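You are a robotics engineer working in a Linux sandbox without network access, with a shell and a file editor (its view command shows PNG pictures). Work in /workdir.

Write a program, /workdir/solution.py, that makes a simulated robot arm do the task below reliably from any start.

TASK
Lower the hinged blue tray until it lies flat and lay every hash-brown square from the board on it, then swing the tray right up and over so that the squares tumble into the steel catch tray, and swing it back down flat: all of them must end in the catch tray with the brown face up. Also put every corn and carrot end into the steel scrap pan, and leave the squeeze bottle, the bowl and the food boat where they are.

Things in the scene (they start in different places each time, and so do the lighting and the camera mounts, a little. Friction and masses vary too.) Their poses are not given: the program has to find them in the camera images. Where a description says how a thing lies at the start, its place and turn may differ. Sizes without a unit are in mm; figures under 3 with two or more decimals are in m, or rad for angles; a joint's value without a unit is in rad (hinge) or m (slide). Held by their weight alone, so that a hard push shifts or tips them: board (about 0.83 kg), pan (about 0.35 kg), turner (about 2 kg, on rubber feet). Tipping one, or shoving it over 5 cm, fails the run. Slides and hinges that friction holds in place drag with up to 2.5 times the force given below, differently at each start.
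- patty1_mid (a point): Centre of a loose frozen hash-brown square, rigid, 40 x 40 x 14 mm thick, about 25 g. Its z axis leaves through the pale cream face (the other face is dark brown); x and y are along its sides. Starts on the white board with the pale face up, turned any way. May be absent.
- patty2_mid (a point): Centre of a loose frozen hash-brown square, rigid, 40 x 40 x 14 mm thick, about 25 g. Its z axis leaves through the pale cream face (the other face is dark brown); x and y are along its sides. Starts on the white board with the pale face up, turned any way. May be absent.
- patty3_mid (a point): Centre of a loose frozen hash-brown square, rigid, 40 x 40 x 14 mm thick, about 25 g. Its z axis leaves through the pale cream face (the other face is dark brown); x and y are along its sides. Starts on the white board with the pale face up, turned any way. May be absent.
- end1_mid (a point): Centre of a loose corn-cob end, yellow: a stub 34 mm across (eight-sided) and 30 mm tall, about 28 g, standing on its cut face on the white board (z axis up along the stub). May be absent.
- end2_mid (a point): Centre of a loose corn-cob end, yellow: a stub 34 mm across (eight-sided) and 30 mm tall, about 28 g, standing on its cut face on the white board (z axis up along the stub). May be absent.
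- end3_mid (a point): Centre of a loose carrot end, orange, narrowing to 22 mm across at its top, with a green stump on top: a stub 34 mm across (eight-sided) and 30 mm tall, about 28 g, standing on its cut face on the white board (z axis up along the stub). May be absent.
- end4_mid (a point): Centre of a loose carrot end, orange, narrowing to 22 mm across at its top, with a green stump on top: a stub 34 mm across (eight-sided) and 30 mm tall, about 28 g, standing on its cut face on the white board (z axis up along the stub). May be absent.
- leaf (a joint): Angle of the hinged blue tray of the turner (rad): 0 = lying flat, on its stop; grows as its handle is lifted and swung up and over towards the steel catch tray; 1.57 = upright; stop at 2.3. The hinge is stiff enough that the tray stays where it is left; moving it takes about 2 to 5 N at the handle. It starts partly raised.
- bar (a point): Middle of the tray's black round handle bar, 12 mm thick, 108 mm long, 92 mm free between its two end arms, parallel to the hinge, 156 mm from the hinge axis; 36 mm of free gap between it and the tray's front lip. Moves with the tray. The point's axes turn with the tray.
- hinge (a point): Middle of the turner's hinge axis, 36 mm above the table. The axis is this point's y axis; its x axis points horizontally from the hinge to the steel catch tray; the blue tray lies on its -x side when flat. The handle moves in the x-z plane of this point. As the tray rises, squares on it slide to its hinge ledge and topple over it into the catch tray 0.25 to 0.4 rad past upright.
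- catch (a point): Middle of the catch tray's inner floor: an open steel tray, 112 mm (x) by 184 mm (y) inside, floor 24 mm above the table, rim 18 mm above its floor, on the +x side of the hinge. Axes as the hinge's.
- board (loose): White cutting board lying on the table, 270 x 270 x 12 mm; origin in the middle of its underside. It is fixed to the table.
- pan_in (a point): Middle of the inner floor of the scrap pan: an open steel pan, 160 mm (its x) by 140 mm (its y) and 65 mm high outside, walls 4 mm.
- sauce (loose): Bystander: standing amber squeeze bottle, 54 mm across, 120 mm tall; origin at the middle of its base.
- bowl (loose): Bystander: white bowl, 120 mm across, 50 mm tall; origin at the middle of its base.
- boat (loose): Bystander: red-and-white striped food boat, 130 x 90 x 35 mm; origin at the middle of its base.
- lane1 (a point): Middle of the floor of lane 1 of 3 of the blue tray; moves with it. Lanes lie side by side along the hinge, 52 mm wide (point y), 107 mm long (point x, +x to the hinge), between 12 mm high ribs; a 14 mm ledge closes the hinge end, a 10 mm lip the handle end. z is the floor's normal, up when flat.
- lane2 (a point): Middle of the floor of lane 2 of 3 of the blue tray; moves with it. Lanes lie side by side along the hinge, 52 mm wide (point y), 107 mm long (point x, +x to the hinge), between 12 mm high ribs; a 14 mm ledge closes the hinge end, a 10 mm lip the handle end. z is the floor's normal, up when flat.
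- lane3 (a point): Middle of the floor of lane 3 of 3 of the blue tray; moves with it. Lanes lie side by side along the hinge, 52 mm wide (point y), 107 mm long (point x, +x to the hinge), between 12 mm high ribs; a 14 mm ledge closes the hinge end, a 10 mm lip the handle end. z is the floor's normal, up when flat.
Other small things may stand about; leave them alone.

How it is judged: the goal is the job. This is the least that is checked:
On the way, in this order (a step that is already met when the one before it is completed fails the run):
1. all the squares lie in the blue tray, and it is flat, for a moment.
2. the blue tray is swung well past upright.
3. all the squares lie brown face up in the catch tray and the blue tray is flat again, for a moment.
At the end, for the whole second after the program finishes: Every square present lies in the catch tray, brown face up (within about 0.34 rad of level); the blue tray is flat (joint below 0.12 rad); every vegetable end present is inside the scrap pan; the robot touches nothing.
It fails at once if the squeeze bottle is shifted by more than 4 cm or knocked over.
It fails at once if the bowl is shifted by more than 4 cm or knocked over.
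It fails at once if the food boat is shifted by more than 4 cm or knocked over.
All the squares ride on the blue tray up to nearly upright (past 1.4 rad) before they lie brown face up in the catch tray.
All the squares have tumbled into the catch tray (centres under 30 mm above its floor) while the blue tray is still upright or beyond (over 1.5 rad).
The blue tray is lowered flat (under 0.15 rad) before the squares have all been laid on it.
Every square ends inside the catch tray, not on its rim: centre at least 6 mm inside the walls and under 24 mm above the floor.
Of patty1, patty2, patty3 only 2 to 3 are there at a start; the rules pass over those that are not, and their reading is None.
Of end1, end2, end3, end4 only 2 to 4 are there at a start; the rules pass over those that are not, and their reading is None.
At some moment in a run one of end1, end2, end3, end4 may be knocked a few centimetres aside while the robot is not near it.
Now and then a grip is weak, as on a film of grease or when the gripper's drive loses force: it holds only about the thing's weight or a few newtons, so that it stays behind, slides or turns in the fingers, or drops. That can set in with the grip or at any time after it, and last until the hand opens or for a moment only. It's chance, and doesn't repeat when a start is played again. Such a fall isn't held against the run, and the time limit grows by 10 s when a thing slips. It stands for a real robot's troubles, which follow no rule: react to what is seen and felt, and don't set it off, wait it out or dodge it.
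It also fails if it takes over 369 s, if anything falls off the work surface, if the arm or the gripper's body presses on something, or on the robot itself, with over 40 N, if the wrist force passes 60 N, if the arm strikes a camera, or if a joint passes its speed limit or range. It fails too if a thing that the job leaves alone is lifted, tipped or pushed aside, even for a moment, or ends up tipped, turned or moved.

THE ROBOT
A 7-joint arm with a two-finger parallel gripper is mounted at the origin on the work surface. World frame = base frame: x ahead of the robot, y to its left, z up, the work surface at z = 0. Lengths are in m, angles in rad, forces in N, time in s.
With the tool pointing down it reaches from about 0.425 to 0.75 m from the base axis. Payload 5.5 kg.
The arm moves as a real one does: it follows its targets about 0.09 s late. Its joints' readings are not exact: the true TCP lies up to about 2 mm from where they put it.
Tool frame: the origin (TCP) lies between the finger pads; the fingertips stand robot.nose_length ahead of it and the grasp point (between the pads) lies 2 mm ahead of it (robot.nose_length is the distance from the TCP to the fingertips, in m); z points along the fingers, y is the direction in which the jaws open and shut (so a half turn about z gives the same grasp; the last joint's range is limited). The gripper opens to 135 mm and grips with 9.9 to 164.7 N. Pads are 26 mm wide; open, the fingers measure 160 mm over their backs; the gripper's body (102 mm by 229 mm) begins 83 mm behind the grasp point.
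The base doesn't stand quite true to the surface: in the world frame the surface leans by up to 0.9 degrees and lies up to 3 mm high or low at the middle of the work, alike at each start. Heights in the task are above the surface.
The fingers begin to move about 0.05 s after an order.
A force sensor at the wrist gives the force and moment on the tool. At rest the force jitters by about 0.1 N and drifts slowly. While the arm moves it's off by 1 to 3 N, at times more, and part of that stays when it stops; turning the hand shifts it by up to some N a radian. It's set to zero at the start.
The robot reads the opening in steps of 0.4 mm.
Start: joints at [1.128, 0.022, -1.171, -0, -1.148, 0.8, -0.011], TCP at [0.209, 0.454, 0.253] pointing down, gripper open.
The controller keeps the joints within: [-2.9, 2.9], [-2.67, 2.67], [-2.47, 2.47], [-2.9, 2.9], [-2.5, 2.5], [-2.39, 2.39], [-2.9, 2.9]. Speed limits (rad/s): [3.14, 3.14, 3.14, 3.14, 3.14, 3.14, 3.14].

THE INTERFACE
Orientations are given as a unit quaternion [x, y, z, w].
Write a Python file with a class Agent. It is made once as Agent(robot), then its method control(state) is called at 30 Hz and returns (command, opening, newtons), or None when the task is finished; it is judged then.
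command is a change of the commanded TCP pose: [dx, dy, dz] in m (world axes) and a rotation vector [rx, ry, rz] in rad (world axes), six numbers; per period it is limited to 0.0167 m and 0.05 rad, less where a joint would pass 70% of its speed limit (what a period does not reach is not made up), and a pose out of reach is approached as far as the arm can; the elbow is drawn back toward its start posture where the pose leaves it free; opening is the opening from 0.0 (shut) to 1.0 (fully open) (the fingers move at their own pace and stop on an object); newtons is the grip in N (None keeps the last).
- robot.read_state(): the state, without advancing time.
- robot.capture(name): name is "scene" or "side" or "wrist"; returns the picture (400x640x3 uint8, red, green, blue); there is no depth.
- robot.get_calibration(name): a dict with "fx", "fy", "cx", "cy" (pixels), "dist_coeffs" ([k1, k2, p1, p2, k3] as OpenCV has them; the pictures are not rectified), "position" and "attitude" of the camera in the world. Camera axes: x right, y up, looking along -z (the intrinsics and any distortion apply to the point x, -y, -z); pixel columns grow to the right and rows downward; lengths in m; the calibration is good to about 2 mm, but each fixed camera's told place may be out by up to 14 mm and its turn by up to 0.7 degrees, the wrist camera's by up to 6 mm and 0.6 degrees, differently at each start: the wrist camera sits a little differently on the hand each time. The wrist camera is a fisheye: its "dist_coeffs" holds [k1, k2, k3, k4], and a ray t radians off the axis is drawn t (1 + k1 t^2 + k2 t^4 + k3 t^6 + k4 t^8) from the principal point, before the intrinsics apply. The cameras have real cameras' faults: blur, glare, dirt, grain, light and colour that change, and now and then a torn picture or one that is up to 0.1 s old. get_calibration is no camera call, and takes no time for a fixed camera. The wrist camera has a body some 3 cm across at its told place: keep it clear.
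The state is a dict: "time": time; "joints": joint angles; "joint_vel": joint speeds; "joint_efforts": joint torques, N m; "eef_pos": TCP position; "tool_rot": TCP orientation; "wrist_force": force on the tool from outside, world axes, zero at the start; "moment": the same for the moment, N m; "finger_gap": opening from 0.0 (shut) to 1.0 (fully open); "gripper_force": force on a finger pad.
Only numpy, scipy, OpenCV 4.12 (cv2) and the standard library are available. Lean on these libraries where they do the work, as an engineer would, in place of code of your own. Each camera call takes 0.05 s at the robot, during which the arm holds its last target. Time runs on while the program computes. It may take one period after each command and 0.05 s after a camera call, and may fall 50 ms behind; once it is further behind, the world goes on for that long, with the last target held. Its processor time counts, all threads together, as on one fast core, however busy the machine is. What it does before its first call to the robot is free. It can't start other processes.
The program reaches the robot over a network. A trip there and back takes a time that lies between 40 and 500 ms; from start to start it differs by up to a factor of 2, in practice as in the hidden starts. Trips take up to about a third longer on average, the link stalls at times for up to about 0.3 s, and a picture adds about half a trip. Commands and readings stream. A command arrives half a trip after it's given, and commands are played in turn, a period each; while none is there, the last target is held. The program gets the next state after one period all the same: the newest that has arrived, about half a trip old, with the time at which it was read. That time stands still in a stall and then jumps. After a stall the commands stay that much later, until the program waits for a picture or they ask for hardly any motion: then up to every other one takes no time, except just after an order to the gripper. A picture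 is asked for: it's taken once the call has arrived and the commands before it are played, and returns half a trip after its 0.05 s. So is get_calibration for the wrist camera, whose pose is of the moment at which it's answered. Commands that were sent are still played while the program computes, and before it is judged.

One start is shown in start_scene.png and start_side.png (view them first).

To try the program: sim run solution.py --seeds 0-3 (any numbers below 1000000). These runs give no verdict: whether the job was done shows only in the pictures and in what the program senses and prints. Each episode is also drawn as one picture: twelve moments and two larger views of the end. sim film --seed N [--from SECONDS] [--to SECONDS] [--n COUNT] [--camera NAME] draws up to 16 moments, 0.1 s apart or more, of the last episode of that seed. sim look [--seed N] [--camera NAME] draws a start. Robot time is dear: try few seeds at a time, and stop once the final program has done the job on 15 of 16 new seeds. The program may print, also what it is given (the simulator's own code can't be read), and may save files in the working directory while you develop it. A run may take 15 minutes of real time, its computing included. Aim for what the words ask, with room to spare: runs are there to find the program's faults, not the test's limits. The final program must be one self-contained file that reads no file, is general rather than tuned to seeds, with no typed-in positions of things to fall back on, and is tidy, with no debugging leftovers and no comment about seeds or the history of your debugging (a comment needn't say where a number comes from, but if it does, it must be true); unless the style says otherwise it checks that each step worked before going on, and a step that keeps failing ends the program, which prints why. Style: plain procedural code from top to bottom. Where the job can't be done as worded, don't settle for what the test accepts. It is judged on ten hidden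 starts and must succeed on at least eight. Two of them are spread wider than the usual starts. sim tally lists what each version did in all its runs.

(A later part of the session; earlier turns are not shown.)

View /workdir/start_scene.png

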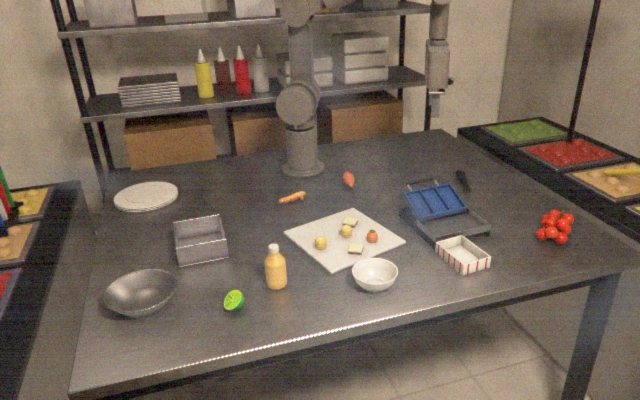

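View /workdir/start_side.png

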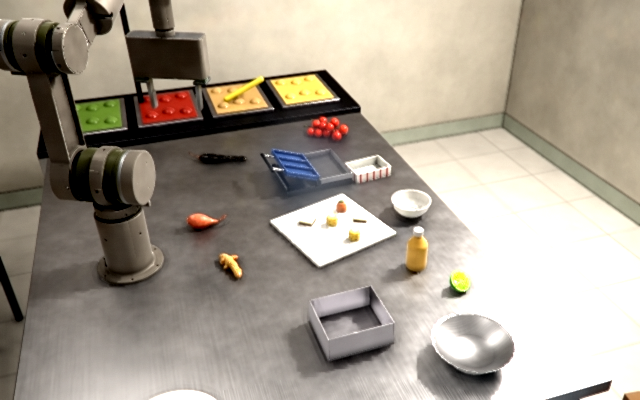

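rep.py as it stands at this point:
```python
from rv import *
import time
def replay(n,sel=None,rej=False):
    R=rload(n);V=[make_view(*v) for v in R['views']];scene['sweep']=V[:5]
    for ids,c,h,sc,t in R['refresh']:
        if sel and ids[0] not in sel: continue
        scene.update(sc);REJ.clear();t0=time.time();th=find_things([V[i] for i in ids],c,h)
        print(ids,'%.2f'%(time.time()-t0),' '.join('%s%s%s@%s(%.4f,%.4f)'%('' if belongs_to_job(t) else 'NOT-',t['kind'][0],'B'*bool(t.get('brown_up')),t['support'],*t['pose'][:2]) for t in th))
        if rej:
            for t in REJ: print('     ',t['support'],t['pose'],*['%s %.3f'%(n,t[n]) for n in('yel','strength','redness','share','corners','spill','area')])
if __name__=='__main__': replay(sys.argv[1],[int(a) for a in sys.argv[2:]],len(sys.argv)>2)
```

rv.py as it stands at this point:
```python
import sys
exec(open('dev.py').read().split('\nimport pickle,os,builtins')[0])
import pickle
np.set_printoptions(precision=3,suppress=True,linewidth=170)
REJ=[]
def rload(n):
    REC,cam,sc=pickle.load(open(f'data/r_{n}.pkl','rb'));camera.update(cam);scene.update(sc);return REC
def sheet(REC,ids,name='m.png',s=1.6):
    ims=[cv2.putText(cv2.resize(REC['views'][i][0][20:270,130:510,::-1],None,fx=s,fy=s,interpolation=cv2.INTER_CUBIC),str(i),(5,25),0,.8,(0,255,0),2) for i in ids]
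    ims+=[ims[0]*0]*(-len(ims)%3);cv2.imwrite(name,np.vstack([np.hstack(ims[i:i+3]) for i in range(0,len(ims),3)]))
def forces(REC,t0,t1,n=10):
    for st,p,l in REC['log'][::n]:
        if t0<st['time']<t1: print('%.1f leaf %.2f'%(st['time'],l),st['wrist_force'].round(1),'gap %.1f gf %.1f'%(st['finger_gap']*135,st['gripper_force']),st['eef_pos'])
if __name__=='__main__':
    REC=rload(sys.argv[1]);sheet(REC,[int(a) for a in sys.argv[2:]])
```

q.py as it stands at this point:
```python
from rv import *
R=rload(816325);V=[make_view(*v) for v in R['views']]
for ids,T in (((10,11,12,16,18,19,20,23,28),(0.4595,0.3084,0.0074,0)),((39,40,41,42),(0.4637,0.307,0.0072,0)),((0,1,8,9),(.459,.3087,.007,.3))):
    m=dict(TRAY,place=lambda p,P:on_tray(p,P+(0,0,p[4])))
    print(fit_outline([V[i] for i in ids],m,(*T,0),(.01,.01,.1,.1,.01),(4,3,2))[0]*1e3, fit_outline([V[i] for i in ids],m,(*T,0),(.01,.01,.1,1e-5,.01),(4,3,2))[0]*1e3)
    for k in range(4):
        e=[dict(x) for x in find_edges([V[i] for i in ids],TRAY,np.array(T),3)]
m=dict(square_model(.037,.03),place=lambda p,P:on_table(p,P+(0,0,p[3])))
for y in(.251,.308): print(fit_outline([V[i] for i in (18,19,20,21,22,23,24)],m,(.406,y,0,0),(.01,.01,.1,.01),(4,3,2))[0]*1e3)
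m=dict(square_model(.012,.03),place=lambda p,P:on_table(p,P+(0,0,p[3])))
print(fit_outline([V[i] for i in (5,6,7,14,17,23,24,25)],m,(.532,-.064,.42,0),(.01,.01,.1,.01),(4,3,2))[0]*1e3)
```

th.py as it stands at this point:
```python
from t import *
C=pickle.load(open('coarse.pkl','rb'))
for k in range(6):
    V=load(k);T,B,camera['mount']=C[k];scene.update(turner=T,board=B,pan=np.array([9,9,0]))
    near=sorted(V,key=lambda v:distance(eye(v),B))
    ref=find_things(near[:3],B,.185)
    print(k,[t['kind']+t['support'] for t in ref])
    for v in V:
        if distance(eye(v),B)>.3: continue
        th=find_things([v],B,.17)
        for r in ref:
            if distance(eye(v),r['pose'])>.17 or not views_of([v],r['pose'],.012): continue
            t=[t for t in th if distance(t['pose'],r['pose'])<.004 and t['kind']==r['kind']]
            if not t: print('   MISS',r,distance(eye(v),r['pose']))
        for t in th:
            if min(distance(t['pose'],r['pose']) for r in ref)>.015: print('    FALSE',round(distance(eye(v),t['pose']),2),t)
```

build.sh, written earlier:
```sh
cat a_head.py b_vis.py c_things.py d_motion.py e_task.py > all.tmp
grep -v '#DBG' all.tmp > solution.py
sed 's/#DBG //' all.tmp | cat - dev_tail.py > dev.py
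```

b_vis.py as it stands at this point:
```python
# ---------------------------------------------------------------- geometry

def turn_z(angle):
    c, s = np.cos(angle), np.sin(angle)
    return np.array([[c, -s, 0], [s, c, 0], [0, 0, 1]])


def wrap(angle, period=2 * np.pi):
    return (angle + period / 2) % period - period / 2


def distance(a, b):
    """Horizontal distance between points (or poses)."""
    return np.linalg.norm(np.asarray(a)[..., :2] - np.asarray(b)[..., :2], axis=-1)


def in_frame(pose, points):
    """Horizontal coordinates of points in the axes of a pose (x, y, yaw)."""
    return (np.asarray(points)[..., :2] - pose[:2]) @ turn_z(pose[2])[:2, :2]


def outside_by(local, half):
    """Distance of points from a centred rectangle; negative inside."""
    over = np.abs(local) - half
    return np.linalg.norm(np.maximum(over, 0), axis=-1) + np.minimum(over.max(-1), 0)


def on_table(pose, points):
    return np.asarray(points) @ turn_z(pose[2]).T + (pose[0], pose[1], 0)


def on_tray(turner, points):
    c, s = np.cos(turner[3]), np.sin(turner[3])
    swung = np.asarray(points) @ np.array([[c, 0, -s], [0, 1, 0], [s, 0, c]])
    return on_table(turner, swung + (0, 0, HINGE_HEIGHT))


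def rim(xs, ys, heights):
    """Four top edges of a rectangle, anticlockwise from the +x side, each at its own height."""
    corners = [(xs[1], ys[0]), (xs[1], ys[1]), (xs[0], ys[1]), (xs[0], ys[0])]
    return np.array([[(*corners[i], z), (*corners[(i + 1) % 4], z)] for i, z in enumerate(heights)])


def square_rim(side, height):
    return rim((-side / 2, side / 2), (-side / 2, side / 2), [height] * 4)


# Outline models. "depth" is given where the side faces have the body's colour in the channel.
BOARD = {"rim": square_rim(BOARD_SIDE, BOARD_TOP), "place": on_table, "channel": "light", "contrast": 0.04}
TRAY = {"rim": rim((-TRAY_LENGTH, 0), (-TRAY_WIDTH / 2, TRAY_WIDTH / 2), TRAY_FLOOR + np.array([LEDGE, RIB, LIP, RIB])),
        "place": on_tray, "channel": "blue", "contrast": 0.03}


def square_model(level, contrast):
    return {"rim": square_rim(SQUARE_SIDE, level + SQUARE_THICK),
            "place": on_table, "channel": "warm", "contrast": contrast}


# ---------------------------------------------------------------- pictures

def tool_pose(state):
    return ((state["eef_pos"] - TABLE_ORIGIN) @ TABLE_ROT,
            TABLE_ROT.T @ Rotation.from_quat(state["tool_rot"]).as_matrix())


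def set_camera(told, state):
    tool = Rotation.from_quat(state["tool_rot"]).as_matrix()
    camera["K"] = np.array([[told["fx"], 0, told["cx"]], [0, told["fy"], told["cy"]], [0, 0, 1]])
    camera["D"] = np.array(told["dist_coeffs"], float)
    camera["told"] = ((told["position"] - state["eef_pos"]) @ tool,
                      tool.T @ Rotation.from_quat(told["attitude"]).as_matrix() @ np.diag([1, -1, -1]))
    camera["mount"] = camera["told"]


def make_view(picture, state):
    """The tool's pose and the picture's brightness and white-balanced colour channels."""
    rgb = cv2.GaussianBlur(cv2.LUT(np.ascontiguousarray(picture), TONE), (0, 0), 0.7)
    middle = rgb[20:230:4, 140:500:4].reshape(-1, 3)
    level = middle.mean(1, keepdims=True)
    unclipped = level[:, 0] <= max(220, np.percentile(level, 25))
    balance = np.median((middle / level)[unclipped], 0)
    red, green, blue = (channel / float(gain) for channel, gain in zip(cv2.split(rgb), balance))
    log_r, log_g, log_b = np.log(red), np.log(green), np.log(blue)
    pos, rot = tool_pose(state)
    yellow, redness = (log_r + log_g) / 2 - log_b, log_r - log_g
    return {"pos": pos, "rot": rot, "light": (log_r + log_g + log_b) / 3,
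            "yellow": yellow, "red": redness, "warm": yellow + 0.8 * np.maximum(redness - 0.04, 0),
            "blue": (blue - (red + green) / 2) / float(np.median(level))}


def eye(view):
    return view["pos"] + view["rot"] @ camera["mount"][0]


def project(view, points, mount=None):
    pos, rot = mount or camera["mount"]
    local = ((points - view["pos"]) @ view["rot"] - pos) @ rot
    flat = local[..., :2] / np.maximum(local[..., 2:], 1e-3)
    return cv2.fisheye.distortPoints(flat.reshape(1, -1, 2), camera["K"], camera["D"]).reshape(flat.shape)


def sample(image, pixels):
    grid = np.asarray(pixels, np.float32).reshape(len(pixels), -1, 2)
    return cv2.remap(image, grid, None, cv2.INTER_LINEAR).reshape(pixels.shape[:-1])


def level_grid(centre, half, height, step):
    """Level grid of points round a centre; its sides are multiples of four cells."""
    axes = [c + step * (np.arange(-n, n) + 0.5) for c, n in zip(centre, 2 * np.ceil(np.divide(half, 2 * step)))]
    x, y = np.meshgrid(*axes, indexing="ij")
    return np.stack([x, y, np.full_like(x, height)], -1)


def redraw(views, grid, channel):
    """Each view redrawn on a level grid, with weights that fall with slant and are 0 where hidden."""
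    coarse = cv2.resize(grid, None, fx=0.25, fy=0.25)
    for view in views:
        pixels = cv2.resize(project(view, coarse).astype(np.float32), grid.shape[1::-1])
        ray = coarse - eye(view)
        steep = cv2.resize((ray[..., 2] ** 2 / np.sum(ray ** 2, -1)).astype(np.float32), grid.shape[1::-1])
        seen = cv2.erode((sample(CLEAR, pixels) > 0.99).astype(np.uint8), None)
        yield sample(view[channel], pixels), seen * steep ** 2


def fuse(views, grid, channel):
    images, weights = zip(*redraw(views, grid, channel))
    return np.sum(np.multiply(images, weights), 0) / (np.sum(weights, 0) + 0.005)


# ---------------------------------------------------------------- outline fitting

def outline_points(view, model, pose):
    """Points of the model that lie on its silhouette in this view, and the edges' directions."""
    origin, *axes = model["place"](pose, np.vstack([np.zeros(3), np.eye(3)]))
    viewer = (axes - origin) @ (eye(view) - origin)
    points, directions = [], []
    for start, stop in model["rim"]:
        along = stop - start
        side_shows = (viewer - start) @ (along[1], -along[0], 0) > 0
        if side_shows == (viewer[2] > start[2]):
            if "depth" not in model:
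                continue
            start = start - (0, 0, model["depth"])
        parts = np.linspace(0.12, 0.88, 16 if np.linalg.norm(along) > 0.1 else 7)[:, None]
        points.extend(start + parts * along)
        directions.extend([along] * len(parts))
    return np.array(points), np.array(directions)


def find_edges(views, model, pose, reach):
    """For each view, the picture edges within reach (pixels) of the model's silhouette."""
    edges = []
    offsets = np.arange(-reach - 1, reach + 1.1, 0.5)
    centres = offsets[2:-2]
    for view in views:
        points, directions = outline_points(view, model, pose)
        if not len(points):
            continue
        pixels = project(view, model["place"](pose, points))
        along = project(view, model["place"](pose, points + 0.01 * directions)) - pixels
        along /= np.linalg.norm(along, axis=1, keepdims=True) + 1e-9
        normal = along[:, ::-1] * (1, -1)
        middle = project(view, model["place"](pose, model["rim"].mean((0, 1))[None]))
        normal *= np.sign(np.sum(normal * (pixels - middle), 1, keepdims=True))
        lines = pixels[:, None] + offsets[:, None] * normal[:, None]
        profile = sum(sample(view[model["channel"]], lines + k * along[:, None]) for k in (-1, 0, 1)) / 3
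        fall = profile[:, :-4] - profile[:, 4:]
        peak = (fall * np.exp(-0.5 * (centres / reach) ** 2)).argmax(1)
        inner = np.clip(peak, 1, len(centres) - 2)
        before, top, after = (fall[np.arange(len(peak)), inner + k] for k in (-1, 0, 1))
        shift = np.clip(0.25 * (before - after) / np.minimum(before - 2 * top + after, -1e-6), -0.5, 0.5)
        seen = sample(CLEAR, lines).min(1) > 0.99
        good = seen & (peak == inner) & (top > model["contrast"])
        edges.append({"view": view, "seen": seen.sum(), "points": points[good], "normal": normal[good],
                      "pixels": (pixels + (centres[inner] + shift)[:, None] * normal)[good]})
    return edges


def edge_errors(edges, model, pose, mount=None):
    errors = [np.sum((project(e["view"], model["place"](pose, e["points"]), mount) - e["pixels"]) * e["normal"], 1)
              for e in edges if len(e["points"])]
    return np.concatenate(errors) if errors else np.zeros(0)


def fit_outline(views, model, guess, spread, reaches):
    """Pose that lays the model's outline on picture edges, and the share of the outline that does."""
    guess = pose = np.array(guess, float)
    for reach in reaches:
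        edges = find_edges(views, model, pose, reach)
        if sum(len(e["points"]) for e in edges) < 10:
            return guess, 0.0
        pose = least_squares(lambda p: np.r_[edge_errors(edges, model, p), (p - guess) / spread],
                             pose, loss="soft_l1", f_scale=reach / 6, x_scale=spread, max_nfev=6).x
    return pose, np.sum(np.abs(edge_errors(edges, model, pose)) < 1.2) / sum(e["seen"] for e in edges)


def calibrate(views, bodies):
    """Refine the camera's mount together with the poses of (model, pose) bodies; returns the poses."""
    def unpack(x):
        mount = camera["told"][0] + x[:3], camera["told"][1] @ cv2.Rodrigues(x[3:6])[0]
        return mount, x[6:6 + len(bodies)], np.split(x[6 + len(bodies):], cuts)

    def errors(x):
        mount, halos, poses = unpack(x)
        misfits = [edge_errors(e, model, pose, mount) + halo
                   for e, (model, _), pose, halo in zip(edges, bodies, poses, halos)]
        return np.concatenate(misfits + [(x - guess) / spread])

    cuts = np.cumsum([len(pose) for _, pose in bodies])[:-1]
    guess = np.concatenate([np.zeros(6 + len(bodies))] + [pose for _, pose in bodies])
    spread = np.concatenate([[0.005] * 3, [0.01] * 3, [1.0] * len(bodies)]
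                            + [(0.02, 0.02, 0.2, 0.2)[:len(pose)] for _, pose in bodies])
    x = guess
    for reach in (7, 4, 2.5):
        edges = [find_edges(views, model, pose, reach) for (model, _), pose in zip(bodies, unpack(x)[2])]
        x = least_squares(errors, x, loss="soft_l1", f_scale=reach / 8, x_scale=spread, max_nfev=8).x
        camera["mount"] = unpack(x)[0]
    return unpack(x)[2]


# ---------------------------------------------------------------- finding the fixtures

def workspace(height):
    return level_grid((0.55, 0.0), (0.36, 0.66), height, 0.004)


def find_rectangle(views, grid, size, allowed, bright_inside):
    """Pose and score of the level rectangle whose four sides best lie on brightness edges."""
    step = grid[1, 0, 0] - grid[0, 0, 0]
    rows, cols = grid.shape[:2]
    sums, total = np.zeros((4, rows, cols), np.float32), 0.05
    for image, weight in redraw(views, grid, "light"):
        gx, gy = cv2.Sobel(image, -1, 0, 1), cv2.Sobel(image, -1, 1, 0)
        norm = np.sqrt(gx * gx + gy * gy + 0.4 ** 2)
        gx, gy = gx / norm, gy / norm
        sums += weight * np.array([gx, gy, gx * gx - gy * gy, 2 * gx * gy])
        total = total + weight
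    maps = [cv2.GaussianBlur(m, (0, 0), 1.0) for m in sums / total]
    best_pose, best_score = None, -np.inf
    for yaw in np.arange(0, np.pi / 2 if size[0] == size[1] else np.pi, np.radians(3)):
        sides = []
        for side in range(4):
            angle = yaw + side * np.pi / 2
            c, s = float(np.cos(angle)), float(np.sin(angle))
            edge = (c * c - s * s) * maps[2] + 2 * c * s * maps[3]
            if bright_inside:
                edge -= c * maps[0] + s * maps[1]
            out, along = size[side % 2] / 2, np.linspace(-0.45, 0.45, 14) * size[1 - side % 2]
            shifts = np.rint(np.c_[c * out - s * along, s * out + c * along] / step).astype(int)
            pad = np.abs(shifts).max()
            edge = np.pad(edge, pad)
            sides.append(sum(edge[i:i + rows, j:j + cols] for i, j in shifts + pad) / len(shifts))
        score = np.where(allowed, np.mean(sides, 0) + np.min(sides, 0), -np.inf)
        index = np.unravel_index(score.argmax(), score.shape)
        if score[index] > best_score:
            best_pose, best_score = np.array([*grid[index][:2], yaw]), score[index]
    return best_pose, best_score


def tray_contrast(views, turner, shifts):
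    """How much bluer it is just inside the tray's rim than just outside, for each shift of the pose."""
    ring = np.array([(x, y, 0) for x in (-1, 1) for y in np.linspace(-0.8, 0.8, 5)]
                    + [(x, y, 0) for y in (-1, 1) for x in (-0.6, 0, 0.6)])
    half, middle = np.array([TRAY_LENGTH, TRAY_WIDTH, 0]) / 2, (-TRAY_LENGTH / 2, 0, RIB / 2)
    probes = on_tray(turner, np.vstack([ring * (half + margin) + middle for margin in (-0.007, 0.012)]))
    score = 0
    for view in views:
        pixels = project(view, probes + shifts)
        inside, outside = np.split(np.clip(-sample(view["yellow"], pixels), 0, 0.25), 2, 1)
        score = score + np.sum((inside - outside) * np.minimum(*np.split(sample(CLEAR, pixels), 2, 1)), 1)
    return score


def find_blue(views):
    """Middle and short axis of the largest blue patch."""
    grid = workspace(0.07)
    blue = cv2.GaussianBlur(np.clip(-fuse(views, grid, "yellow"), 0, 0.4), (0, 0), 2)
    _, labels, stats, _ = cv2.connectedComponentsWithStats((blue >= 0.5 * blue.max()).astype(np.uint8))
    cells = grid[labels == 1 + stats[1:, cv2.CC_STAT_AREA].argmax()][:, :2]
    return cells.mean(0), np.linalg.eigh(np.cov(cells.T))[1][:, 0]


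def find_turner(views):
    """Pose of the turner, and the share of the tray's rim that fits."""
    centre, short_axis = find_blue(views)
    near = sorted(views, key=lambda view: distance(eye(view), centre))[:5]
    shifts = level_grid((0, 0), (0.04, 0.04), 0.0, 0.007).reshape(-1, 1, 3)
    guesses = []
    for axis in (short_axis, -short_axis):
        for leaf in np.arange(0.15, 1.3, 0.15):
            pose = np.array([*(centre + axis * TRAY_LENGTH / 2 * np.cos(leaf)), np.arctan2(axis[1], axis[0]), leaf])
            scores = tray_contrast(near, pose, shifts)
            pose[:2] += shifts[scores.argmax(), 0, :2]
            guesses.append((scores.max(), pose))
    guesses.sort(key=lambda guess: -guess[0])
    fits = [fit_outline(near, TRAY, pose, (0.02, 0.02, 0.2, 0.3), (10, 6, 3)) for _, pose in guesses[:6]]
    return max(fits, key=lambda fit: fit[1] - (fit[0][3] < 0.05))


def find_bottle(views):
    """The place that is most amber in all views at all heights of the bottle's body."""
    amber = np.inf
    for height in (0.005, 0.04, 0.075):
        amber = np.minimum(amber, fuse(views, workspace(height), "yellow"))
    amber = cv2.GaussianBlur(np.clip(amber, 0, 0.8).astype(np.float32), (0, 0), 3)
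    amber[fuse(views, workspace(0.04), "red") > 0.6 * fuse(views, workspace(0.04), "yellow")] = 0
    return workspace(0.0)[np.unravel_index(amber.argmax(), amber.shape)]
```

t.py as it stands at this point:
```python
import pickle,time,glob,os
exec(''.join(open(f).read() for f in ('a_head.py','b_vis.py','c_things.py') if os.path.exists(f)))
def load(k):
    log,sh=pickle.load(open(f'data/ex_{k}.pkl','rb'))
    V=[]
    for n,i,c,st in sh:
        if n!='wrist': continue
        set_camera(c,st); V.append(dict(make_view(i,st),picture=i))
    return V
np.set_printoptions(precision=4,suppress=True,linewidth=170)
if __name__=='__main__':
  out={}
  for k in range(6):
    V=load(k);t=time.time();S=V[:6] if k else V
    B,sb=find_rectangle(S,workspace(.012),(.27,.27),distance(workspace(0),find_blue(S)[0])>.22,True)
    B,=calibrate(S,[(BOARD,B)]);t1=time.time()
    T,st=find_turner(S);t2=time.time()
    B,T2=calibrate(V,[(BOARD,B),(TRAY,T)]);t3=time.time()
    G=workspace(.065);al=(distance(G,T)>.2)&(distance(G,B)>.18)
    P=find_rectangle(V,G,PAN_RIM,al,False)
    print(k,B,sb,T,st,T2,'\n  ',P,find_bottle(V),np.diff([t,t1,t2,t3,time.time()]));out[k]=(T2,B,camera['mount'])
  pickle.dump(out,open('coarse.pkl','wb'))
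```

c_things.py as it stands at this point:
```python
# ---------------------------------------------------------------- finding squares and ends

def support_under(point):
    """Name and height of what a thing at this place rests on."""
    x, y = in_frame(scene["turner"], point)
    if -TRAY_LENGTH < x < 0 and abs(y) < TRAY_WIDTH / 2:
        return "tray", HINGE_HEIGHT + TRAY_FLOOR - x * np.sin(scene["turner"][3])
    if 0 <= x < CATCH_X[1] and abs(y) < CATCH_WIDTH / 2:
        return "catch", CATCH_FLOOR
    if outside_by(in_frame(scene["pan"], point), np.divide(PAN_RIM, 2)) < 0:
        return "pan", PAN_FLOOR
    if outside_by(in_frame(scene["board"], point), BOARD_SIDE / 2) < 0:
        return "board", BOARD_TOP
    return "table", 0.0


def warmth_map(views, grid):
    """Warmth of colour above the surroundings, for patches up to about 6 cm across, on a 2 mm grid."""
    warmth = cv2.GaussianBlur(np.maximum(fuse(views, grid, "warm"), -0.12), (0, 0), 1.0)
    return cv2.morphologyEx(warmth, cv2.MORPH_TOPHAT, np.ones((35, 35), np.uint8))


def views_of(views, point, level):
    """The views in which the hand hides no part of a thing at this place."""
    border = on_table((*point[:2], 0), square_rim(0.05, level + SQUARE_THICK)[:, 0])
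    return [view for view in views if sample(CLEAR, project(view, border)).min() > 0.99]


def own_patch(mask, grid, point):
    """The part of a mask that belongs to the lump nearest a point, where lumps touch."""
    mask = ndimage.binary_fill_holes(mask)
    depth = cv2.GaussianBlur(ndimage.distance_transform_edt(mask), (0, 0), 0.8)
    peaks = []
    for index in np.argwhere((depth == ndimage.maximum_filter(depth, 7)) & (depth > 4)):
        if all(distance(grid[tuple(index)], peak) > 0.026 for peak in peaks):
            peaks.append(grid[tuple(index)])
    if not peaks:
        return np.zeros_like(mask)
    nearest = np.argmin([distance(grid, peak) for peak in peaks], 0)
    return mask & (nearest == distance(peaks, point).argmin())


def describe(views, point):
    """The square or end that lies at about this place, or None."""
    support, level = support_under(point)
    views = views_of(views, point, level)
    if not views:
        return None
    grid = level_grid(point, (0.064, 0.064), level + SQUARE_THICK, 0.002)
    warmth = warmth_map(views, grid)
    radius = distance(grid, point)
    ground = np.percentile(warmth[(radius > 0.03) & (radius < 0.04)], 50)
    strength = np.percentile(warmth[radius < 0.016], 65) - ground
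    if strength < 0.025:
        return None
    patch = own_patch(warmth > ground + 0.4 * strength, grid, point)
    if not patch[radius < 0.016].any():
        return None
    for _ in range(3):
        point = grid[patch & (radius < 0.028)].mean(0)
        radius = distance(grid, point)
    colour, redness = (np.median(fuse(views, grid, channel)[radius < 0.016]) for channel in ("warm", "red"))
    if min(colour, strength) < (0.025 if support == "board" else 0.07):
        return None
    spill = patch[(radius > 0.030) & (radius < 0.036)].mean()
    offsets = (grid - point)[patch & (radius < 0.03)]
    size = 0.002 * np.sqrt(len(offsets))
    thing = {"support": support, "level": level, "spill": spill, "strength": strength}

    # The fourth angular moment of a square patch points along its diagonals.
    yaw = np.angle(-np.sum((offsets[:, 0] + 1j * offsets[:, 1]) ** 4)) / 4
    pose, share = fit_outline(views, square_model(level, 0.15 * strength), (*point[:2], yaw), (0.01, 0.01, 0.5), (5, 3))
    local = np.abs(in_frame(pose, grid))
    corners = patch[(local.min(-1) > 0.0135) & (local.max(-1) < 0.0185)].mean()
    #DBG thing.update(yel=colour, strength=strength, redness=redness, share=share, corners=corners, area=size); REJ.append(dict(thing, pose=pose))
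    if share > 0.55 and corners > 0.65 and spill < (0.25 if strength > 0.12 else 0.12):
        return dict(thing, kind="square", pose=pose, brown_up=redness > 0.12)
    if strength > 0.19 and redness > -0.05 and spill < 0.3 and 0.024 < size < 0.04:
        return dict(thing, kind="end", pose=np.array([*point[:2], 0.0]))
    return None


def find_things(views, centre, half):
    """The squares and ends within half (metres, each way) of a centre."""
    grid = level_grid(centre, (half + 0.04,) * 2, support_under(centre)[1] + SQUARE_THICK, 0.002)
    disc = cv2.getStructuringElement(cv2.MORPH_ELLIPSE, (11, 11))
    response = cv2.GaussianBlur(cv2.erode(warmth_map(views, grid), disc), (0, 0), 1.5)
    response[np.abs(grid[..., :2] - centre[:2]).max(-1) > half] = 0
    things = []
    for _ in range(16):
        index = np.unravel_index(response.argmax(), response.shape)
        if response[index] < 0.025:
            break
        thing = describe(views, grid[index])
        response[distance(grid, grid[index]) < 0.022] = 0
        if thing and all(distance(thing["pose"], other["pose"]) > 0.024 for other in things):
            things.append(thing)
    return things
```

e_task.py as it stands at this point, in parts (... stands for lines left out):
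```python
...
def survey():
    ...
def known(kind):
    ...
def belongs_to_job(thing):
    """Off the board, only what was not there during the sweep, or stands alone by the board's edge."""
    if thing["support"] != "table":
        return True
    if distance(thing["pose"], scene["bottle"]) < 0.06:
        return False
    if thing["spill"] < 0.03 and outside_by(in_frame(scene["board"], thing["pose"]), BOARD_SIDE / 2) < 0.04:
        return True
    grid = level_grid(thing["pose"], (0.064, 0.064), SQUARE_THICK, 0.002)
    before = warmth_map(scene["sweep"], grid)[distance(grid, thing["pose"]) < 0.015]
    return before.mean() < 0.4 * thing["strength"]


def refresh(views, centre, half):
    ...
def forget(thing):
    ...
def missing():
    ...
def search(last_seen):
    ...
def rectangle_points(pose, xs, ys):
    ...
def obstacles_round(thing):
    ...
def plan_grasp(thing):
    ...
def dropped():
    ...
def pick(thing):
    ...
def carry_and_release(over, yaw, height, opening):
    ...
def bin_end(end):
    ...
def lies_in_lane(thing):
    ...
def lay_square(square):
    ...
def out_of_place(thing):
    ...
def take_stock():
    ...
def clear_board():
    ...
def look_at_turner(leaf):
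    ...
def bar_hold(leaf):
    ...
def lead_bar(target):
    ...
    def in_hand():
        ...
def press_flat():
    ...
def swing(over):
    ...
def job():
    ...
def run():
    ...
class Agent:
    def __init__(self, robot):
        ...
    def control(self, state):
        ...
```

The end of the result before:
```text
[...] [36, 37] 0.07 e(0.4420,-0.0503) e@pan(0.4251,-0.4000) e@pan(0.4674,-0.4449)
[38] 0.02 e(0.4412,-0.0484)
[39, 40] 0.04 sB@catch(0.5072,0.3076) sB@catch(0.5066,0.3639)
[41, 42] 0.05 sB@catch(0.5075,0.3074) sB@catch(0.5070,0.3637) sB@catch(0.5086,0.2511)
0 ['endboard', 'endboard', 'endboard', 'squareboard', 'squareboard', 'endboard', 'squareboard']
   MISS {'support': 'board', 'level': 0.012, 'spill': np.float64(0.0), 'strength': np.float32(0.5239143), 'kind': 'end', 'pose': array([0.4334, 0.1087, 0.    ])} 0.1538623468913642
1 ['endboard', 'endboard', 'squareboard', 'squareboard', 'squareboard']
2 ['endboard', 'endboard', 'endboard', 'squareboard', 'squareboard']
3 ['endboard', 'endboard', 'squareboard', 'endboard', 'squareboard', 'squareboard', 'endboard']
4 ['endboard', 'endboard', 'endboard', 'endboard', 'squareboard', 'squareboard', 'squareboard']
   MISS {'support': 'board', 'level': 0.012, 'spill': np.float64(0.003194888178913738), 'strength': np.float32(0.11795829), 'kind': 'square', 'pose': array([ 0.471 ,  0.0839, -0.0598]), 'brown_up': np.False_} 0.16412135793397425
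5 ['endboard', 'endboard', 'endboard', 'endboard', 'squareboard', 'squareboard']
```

```bash
cd /workdir; python3 rep.py 825671 12 18; cat > q.py <<'E'
from rv import *
R=rload(825671);out=[]
for i in (12,18):
    v=make_view(*R['views'][i]);g=level_grid((.543,-.091),(.064,.064),.026,.002)
    out.append(np.hstack([fuse([v],g,c)*400+50 for c in('yellow','red','warm')]+[warmth_map([v],g)*400]))
cv2.imwrite('m.png',cv2.resize(np.vstack(out).clip(0,255).astype('u1'),None,fx=4,fy=4,interpolation=0))
E
python3 q.py
```

View /workdir/m.png

```text
[12] 0.10 s@board(0.5075,-0.1953) e@board(0.6081,-0.1614) s@board(0.4620,-0.0139) e@board(0.6533,-0.1082) e@board(0.4740,-0.1207) s@board(0.5880,0.0012)
      board [ 0.508 -0.195  0.234] yel 0.168 strength 0.151 redness 0.005 share 1.000 corners 0.917 spill 0.000 area 0.039
      board [ 0.604 -0.16   0.074] yel 0.320 strength 0.338 redness 0.068 share 0.500 corners 0.174 spill 0.000 area 0.034
      board [ 0.462 -0.014 -0.26 ] yel 0.152 strength 0.153 redness 0.004 share 1.000 corners 1.000 spill 0.000 area 0.040
      board [ 0.649 -0.107  0.418] yel 0.281 strength 0.291 redness 0.055 share 0.643 corners 0.240 spill 0.000 area 0.034
      board [ 0.474 -0.121  0.478] yel 0.400 strength 0.402 redness 0.249 share 0.000 corners 0.000 spill 0.000 area 0.028
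      board [0.588 0.001 0.415] yel 0.106 strength 0.120 redness -0.006 share 1.000 corners 1.000 spill 0.000 area 0.040
      board [ 0.508 -0.195  0.234] yel 0.168 strength 0.117 redness 0.005 share 1.000 corners 0.958 spill 0.000 area 0.041
      board [ 0.537 -0.085 -0.287] yel 0.235 strength 0.292 redness 0.182 share 0.250 corners 0.154 spill 0.000 area 0.024
[18] 0.05 s@board(0.5076,-0.1947) e@board(0.6058,-0.1588)
      board [ 0.508 -0.195  0.226] yel 0.139 strength 0.122 redness 0.005 share 1.000 corners 0.960 spill 0.000 area 0.040
      board [ 0.606 -0.159  0.387] yel 0.260 strength 0.253 redness 0.068 share 0.000 corners 0.000 spill 0.000 area 0.031
      table [ 0.69  -0.27   0.563] yel 0.148 strength 0.134 redness 0.067 share 0.000 corners 0.840 spill 0.042 area 0.044
      table [ 0.693 -0.277  0.682] yel 0.159 strength 0.137 redness 0.072 share 0.333 corners 0.920 spill 0.048 area 0.043
```

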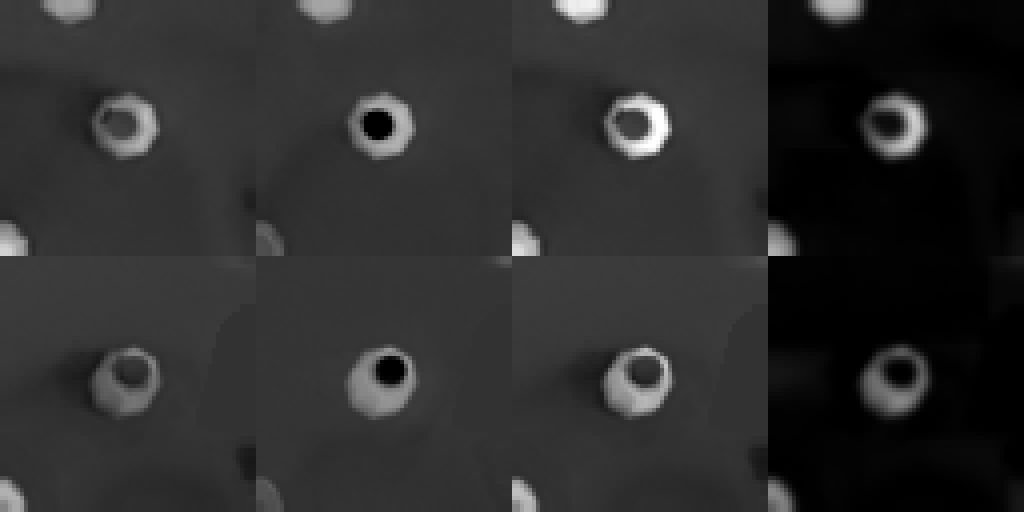

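```bash
cd /workdir; cat > sub.py <<'E'
def sub(f,*pairs):
    s=open(f).read()
    for a,b in pairs:
        assert a in s,(f,a); s=s.replace(a,b)
    open(f,'w').write(s)
E
python3 - <<'E'
from sub import sub
sub('b_vis.py',('''    return {"pos": pos, "rot": rot, "light"''','''    warm = yellow + 0.8 * np.maximum(np.abs(redness) - 0.04, 0) * (yellow > -0.1)
    return {"pos": pos, "rot": rot, "light"'''),('"warm": yellow + 0.8 * np.maximum(redness - 0.04, 0),','"warm": warm,'))
sub('c_things.py',('''    patch = own_patch(warmth > ground + 0.4 * strength, grid, point)
''','''    coloured = warmth > ground + 0.4 * strength
    patch = own_patch(coloured, grid, point)
'''),('''    spill = patch[(radius > 0.030) & (radius < 0.036)].mean()
''','''    ring = (radius > 0.030) & (radius < 0.036)
    spill = patch[ring].mean()
'''),('"spill": spill, "strength": strength}','"strength": strength, "alone": not coloured[ring].any()}'),
('thing.update(yel','thing.update(spill=spill, yel'),
('share > 0.55 and corners > 0.65','share > 0.6 and corners > 0.65 and size > 0.035'),
('redness > -0.05 and spill < 0.3 and 0.024','redness > -0.1 and spill < 0.2 and 0.023'))
sub('e_task.py',('''    if thing["spill"] < 0.03 and outside_by(in_frame(scene["board"], thing["pose"]), BOARD_SIDE / 2) < 0.04:
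''','''    by_board = outside_by(in_frame(scene["board"], thing["pose"]), BOARD_SIDE / 2) < 0.04
    if by_board and thing["alone"] and thing["kind"] == "end":
'''))
E
sh build.sh; for n in 825671 809378 816325 828079 823848; do python3 rep.py $n | sed 's/@board//g;s/([^)]*)//g' | tr '\n' ';'; echo; done; python3 th.py
cat > fault1.py <<'E'

# injected faults: let go of the bar at several angles; drop things on the way
VERB=False
_lb2=lead_bar;FB=[1.3,1.7,2.18,1.5]
def lead_bar(t):
    l=scene['turner'][3]
    if FB and ((t==LEAF_OVER and len(FB)>1) or (t==LEAF_STEEP and l>2 and len(FB)==1)):
        a=FB.pop(0);yield from _lb2(a);print('INJECT bar let go at',a);return False
    return (yield from _lb2(t))
TRIES=7
_cr=carry_and_release;FD={'end':[.5],'square':[.55,.93]}
def carry_and_release(over,yaw,height,opening):
    k='end' if opening<.05 else 'square'
    if FD[k]:
        f=FD[k].pop(0);p=arm['pos']+f*(over-arm['pos'])
        yield from travel((*p[:2],clear_height(p,p)),arm['yaw']+f*(yaw-arm['yaw']));yield from open_to(.06);print('INJECT drop',k,p);return False
    return (yield from _cr(over,yaw,height,opening))
VERB=True
E
cat dev.py fault1.py > devf.py; time sim run devf.py --seeds 3,5 2>&1 | cut -c1-200 | sed 's/e@pan([^)]*)/P/g'
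```

```text
[5, 6, 7] 0.17 e e e e s s s;[12] 0.07 e s e s e s e;[13, 14] 0.12 e e e s e e s s;[15] 0.04 e e e s;[16] 0.04 e e s s s;[17] 0.05 e e s s;[18] 0.04 s e e;[19, 20] 0.04 e@pan e@pan e@pan;[21, 22] 0.05 e@pan e@pan e@pan;[23, 24] 0.11 e@pan e@pan e@pan s e;[25] 0.05 e s s s;[26, 27] 0.12 e@pan e@pan e@pan e@pan s;[28, 29] 0.12 e@pan e@pan e@pan e@pan;[30, 31] 0.13 e@pan e@pan e@pan e@pan s;[32, 33] 0.07 s s s;[34, 35] 0.08 s s;[36] 0.03 s s;[37] 0.02 s@tray;[38] 0.04 s;[39] 0.03 s@tray s@tray;[40] 0.01 s;[41] 0.04 s@tray s@tray s@tray;[42, 43] 0.06 e@pan e@pan e@pan e@pan;[44, 45] 0.01 ;[46, 47] 0.10 sB@catch sB@catch sB@catch;[48, 49] 0.17 sB@catch sB@catch sB@catch;
[5, 6, 7] 0.14 e e e e s s s;[12] 0.03 e e s;[13] 0.06 e s s s e;[14] 0.04 e s s;[15, 16] 0.11 e@pan e s s;[17, 18] 0.17 e@pan e@pan e s s s e;[19, 20] 0.09 e e s s s;[21] 0.07 e s s e;[22, 23] 0.18 NOT-sB@table e e s s s;[24] 0.08 e s s;[25] 0.05 e s s s;[26] 0.04 s s;[27] 0.02 s@tray;[28] 0.03 s s;[29] 0.03 s@tray s@tray;[30] 0.03 s;[31] 0.04 s@tray s@tray;[32, 33] 0.10 s@tray s@tray s@tray;[34, 35] 0.09 e@pan e@pan e@pan e@pan;[36, 37] 0.01 ;[38, 39] 0.08 sB@catch sB@catch sB@catch;
[5, 6, 7] 0.13 e e e e s s s;[12] 0.03 e s;[13] 0.03 e e;[14] 0.02 e s;[15] 0.02 s s;[16] 0.01 s@tray;[17] 0.04 e s;[18] 0.03 s@tray s@tray;[19, 20] 0.08 s@tray s@tray;[21, 22] 0.05 s@tray s@tray;[23, 24] 0.20 e s@tray s@tray e s;[25, 26] 0.07 e e s;[27] 0.03 e e s;[28] 0.01 s@tray;[29, 30] 0.09 e NOT-e@table e NOT-sB@table;[31] 0.03 e;[32, 33] 0.06 e@pan e@pan e@pan;[34, 35] 0.06 e@pan e@pan e@pan;[36, 37] 0.09 e e@pan e@pan;[38] 0.03 e;[39, 40] 0.05 sB@catch sB@catch;[41, 42] 0.06 sB@catch sB@catch sB@catch;
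[5, 6, 7] 0.13 e e s s s;[12] 0.06 e e s s;[13] 0.03 e s;[14] 0.05 e s s;[15] 0.02 s s;[16] 0.01 s@tray;[17] 0.03 s s;[18] 0.01 s@tray;[19] 0.01 s;[20] 0.01 s;[21] 0.01 s;[22] 0.01 s@tray;[23, 24] 0.04 e@pan e@pan;[25, 26] 0.01 ;[27, 28] 0.06 sB@catch sB@catch sB@catch;
[5, 6, 7] 0.18 e e e s s;[12] 0.07 e e s;[13] 0.03 e;[14] 0.03 e s;[15] 0.03 s s;[16] 0.02 s@tray;[17] 0.01 s;[18] 0.02 s@tray;[19, 20] 0.05 e@pan e@pan e@pan;[21, 22] 0.02 ;[23, 24] 0.06 sB@catch sB@catch;
0 ['endboard', 'endboard', 'endboard', 'endboard', 'squareboard', 'squareboard', 'squareboard']
1 ['endboard', 'endboard', 'squareboard', 'squareboard', 'squareboard']
2 ['endboard', 'endboard', 'endboard', 'squareboard', 'squareboard']
3 ['endboard', 'endboard', 'endboard', 'endboard', 'squareboard', 'squareboard', 'squareboard']
4 ['endboard', 'endboard', 'endboard', 'endboard', 'squareboard', 'squareboard', 'squareboard']
   MISS {'support': 'board', 'level': 0.012, 'strength': np.float32(0.11795829), 'alone': False, 'kind': 'square', 'pose': array([ 0.471 ,  0.0839, -0.0598]), 'brown_up': np.False_} 0.16412135793397425
5 ['endboard', 'endboard', 'endboard', 'endboard', 'squareboard', 'squareboard']
seed 3: ran (138.12 s, 0.54 s of it while the program computed)
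  peaks (forces smoothed over 0.04 s; joint_speed as a share of its limit): {'wrist_N': 23.92, 'joint_speed': 0.6}
  printed:
    27.2    [5, 6, 7] e@board(0.646,-0.078) e@board(0.616,0.054) s@board(0.484,-0.081) s@board(0.517,0.099) s@board(0.557,-0.027)
    27.2 found {'square': 3, 'end': 2}
    33.4    lead 0.05 True [-5. -4.  2.] [5. 6. 4.] gap 12-12
    38.5    press -4.8 [-4.6 -6.  15.7]
    44.3    turner [0.5032 0.3203 0.0055 0.05  ] -> [ 0.5033  0.3199  0.0074 -0.0161]
    44.3 the tray stands at -0.02 rad
    46.8    [12] e@board(0.622,-0.010) e@board(0.615,0.051) s@board(0.557,-0.029) s@board(0.517,0.097) e@board(0.646,-0.078) s@board(0.484,-0.081)
    53.4 INJECT drop end [ 0.52   -0.153   0.0235]
    53.4 an end fell from the hand
    56.1    [13] e@board(0.622,-0.005) s@board(0.556,-0.027) s@board(0.517,0.097) s@board(0.484,-0.081)
    56.1 the end is not where it was
    60.0    [14, 15] e@table(0.465,-0.187) e@board(0.622,-0.004) s@board(0.478,-0.080) s@board(0.556,-0.026) s@board(0.517,0.097)
    63.2    [16] e@board(0.621,-0.006) s@board(0.516,0.099) s@board(0.556,-0.027) e@table(0.465,-0.187) s@board(0.478,-0.080)
    73.5    [17] e@table(0.470,-0.185) s@board(0.484,-0.079) s@board(0.516,0.099) s@board(0.556,-0.027) P
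    84.8    [18] s@board(0.483,-0.080) s@board(0.557,-0.026) s@board(0.516,0.099) P P
    91.4 INJECT drop square [0.4647 0.109  0.0415]
    91.4 a square fell from the hand
    92.8    [19] s@table(0.460,0.110) s@board(0.518,0.099) s@board(0.557,-0.026) P P
    92.8    lanes []
    95.0    [20] s@board(0.556,-0.027) s@board(0.518,0.099) s@table(0.458,0.111) P P
    101.9 INJECT drop square [0.4571 0.2432 0.0395]
    101.9 a square fell from the hand
    103.3    [21] s@tray(0.457,0.266) s@table(0.461,0.108) e@board(0.515,0.110) P P
    103.3    lanes [array([-47.1, -53.8])]
    107.5    [22, 23] s@tray(0.456,0.266) s@table(0.460,0.110) s@board(0.518,0.099) P P
    109.5    [24] s@table(0.459,0.109) s@board(0.517,0.099) s@tray(0.456,0.266) P P
    120.4    [25] s@tray(0.457,0.265) s@tray(0.450,0.321) s@table(0.459,0.109) P P
    120.4    lanes [array([-47.1, -54.5]), array([-53.2,   1.9])]
    124.8    [26, 27] s@table(0.460,0.110) s@tray(0.457,0.265) s@tray(0.450,0.321) P P
    128.8    [28, 29] s@table(0.461,0.110) s@tray(0.457,0.265) s@tray(0.450,0.321) P P
    132.8    [30, 31] s@table(0.460,0.109) s@tray(0.457,0.265) s@tray(0.450,0.321) P P
    136.2    [32, 33] s@table(0.460,0.109) s@tray(0.457,0.265) s@tray(0.450,0.321) P P
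    136.2 giving up: things are still lying about that could not be moved
    136.2 final [array([ -45., -210.]), array([-47., -54.]), array([-53.,   2.])]
    136.2 data/r_828079.pkl
seed 5: ran (232.82 s, 0.97 s of it while the program computed)
  peaks (forces smoothed over 0.04 s; joint_speed as a share of its limit): {'wrist_N': 20.98, 'joint_speed': 0.49}
  printed:
    26.4    [5, 6, 7] e@board(0.619,-0.096) e@board(0.598,0.018) e@board(0.415,0.075) e@board(0.604,0.104) s@board(0.445,-0.107) s@board(0.492,0.089)
    26.4 found {'square': 2, 'end': 4}
    33.3    lead 0.05 True [-1. -1.  1.] [6. 4. 2.] gap 12-12
    36.6    press -0.6 [ 3.2 -3.6 15.4]
    42.7    turner [ 0.5361  0.3843 -0.0651  0.05  ] -> [ 0.5371  0.3843 -0.0634 -0.002 ]
    42.7 the tray stands at -0.00 rad
    45.7    [12] e@board(0.598,0.018) e@board(0.602,0.100) s@board(0.492,0.087) e@board(0.619,-0.096) e@board(0.415,0.075) s@board(0.445,-0.107)
    52.3 INJECT drop end [ 0.5828 -0.1416  0.0235]
    52.3 an end fell from the hand
    55.9    [13, 14] e@table(0.597,-0.221) e@board(0.619,-0.096) e@board(0.597,0.017) s@board(0.444,-0.107) s@board(0.492,0.087) e@board(0.415,0.075)
    57.8    [15] e@board(0.619,-0.097) e@board(0.596,0.015) e@table(0.596,-0.223) s@board(0.444,-0.107) s@board(0.492,0.087) e@board(0.415,0.075)
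    68.3    [16] e@table(0.596,-0.221) e@board(0.596,0.015) s@board(0.444,-0.107) s@board(0.492,0.087) e@board(0.415,0.075) P
    79.7    [17] e@board(0.597,0.018) s@board(0.492,0.088) s@board(0.444,-0.107) e@board(0.415,0.075) P P
    91.9    [18] e@board(0.416,0.072) s@board(0.492,0.088) s@board(0.444,-0.107) P P P
    103.5    [19] s@board(0.444,-0.106) s@board(0.492,0.088) P P P P
    110.1 INJECT drop square [0.4638 0.1346 0.042 ]
    110.1 a square fell from the hand
    111.4    [20] s@table(0.461,0.153) s@board(0.492,0.088) P P P P
    111.4    lanes []
    112.8    [21] s@table(0.461,0.152) s@board(0.491,0.087) P P P P
    119.2 INJECT drop square [0.4783 0.3193 0.0394]
    119.2 a square fell from the hand
    120.6    [22] s@tray(0.477,0.328) s@board(0.491,0.087) P P P P
    120.6    lanes [array([-56.3, -60.5])]
    122.9    [23] s@board(0.493,0.087) s@tray(0.477,0.328) P P P P
    133.3    [24] s@tray(0.483,0.389) s@tray(0.478,0.328) P P P P
    133.3    lanes [array([-53.8,   1.1]), array([-55.8, -60.3])]
    140.2    [25, 26] P P P P s@tray(0.483,0.389) s@tray(0.478,0.328)
    144.6    [27, 28] P P P P s@tray(0.483,0.389) s@tray(0.478,0.328)
    154.2    lead 0.85 True [-9. -3. -7.] [4. 3. 6.] gap 12-12
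    156.8    lead 1.3 True [-13.  -6.  -1.] [ 0.  2. 13.] gap 11-16
    156.8 INJECT bar let go at 1.3
    156.8 the bar is not in the hand
    164.2    turner [ 0.5371  0.3843 -0.0634  1.3   ] -> [ 0.5339  0.3834 -0.0587  1.3179]
    164.2 the tray stands at 1.32 rad
    170.7    lead 1.7 True [-5. -1. -1.] [ 1.  2. 13.] gap 11-16
    170.7 INJECT bar let go at 1.7
    170.7 the bar is not in the hand
    178.1    turner [ 0.5339  0.3834 -0.0587  1.7   ] -> [ 0.5344  0.3844 -0.0601  1.6886]
    178.1 the tray stands at 1.69 rad
    185.5    lead 2.18 True [-4. -1. -0.] [ 1.  2. 11.] gap 11-16
    185.5 INJECT bar let go at 2.18
    185.5 the bar is not in the hand
    192.5    turner [ 0.5344  0.3844 -0.0601  2.18  ] -> [ 0.5351  0.3846 -0.0629  2.1322]
    192.5 the tray stands at 2.13 rad
    199.1    lead 2.18 True [-2. -5. -1.] [ 6.  2. 11.] gap 11-16
    202.3    lead 1.5 True [-2. -5. -2.] [4. 2. 4.] gap 16-16
    202.3 INJECT bar let go at 1.5
    202.3 the bar is not in the hand
    209.7    turner [ 0.5351  0.3846 -0.0629  1.5   ] -> [ 0.5344  0.3843 -0.0553  1.5084]
    209.7 the tray stands at 1.51 rad
    216.9    lead 0.85 True [-1. -2. -1.] [3. 4. 8.] gap 11-16
    222.1    lead 0.05 True [ 1. -4. -8.] [11.  4.  3.] gap 12-16
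    225.0    press 0.5 [ 2.6 -3.  15.1]
    230.7    turner [ 0.5344  0.3843 -0.0553  0.05  ] -> [ 0.5362  0.3829 -0.0483 -0.0032]
    230.7 the tray stands at -0.00 rad
    230.7    [37, 38] sB@catch(0.577,0.320) sB@catch(0.579,0.383) P P P P
    230.7 done
    230.7 final [array([ 44., -61.]), array([43.,  2.])]
    230.7 data/r_819737.pkl
seed 3 drawn, picture: /workdir/pics/film_15_3.png
seed 5 drawn, picture: /workdir/pics/film_15_5.png
2 run

real	4m19.049s
user	0m0.032s
sys	0m0.012s
```

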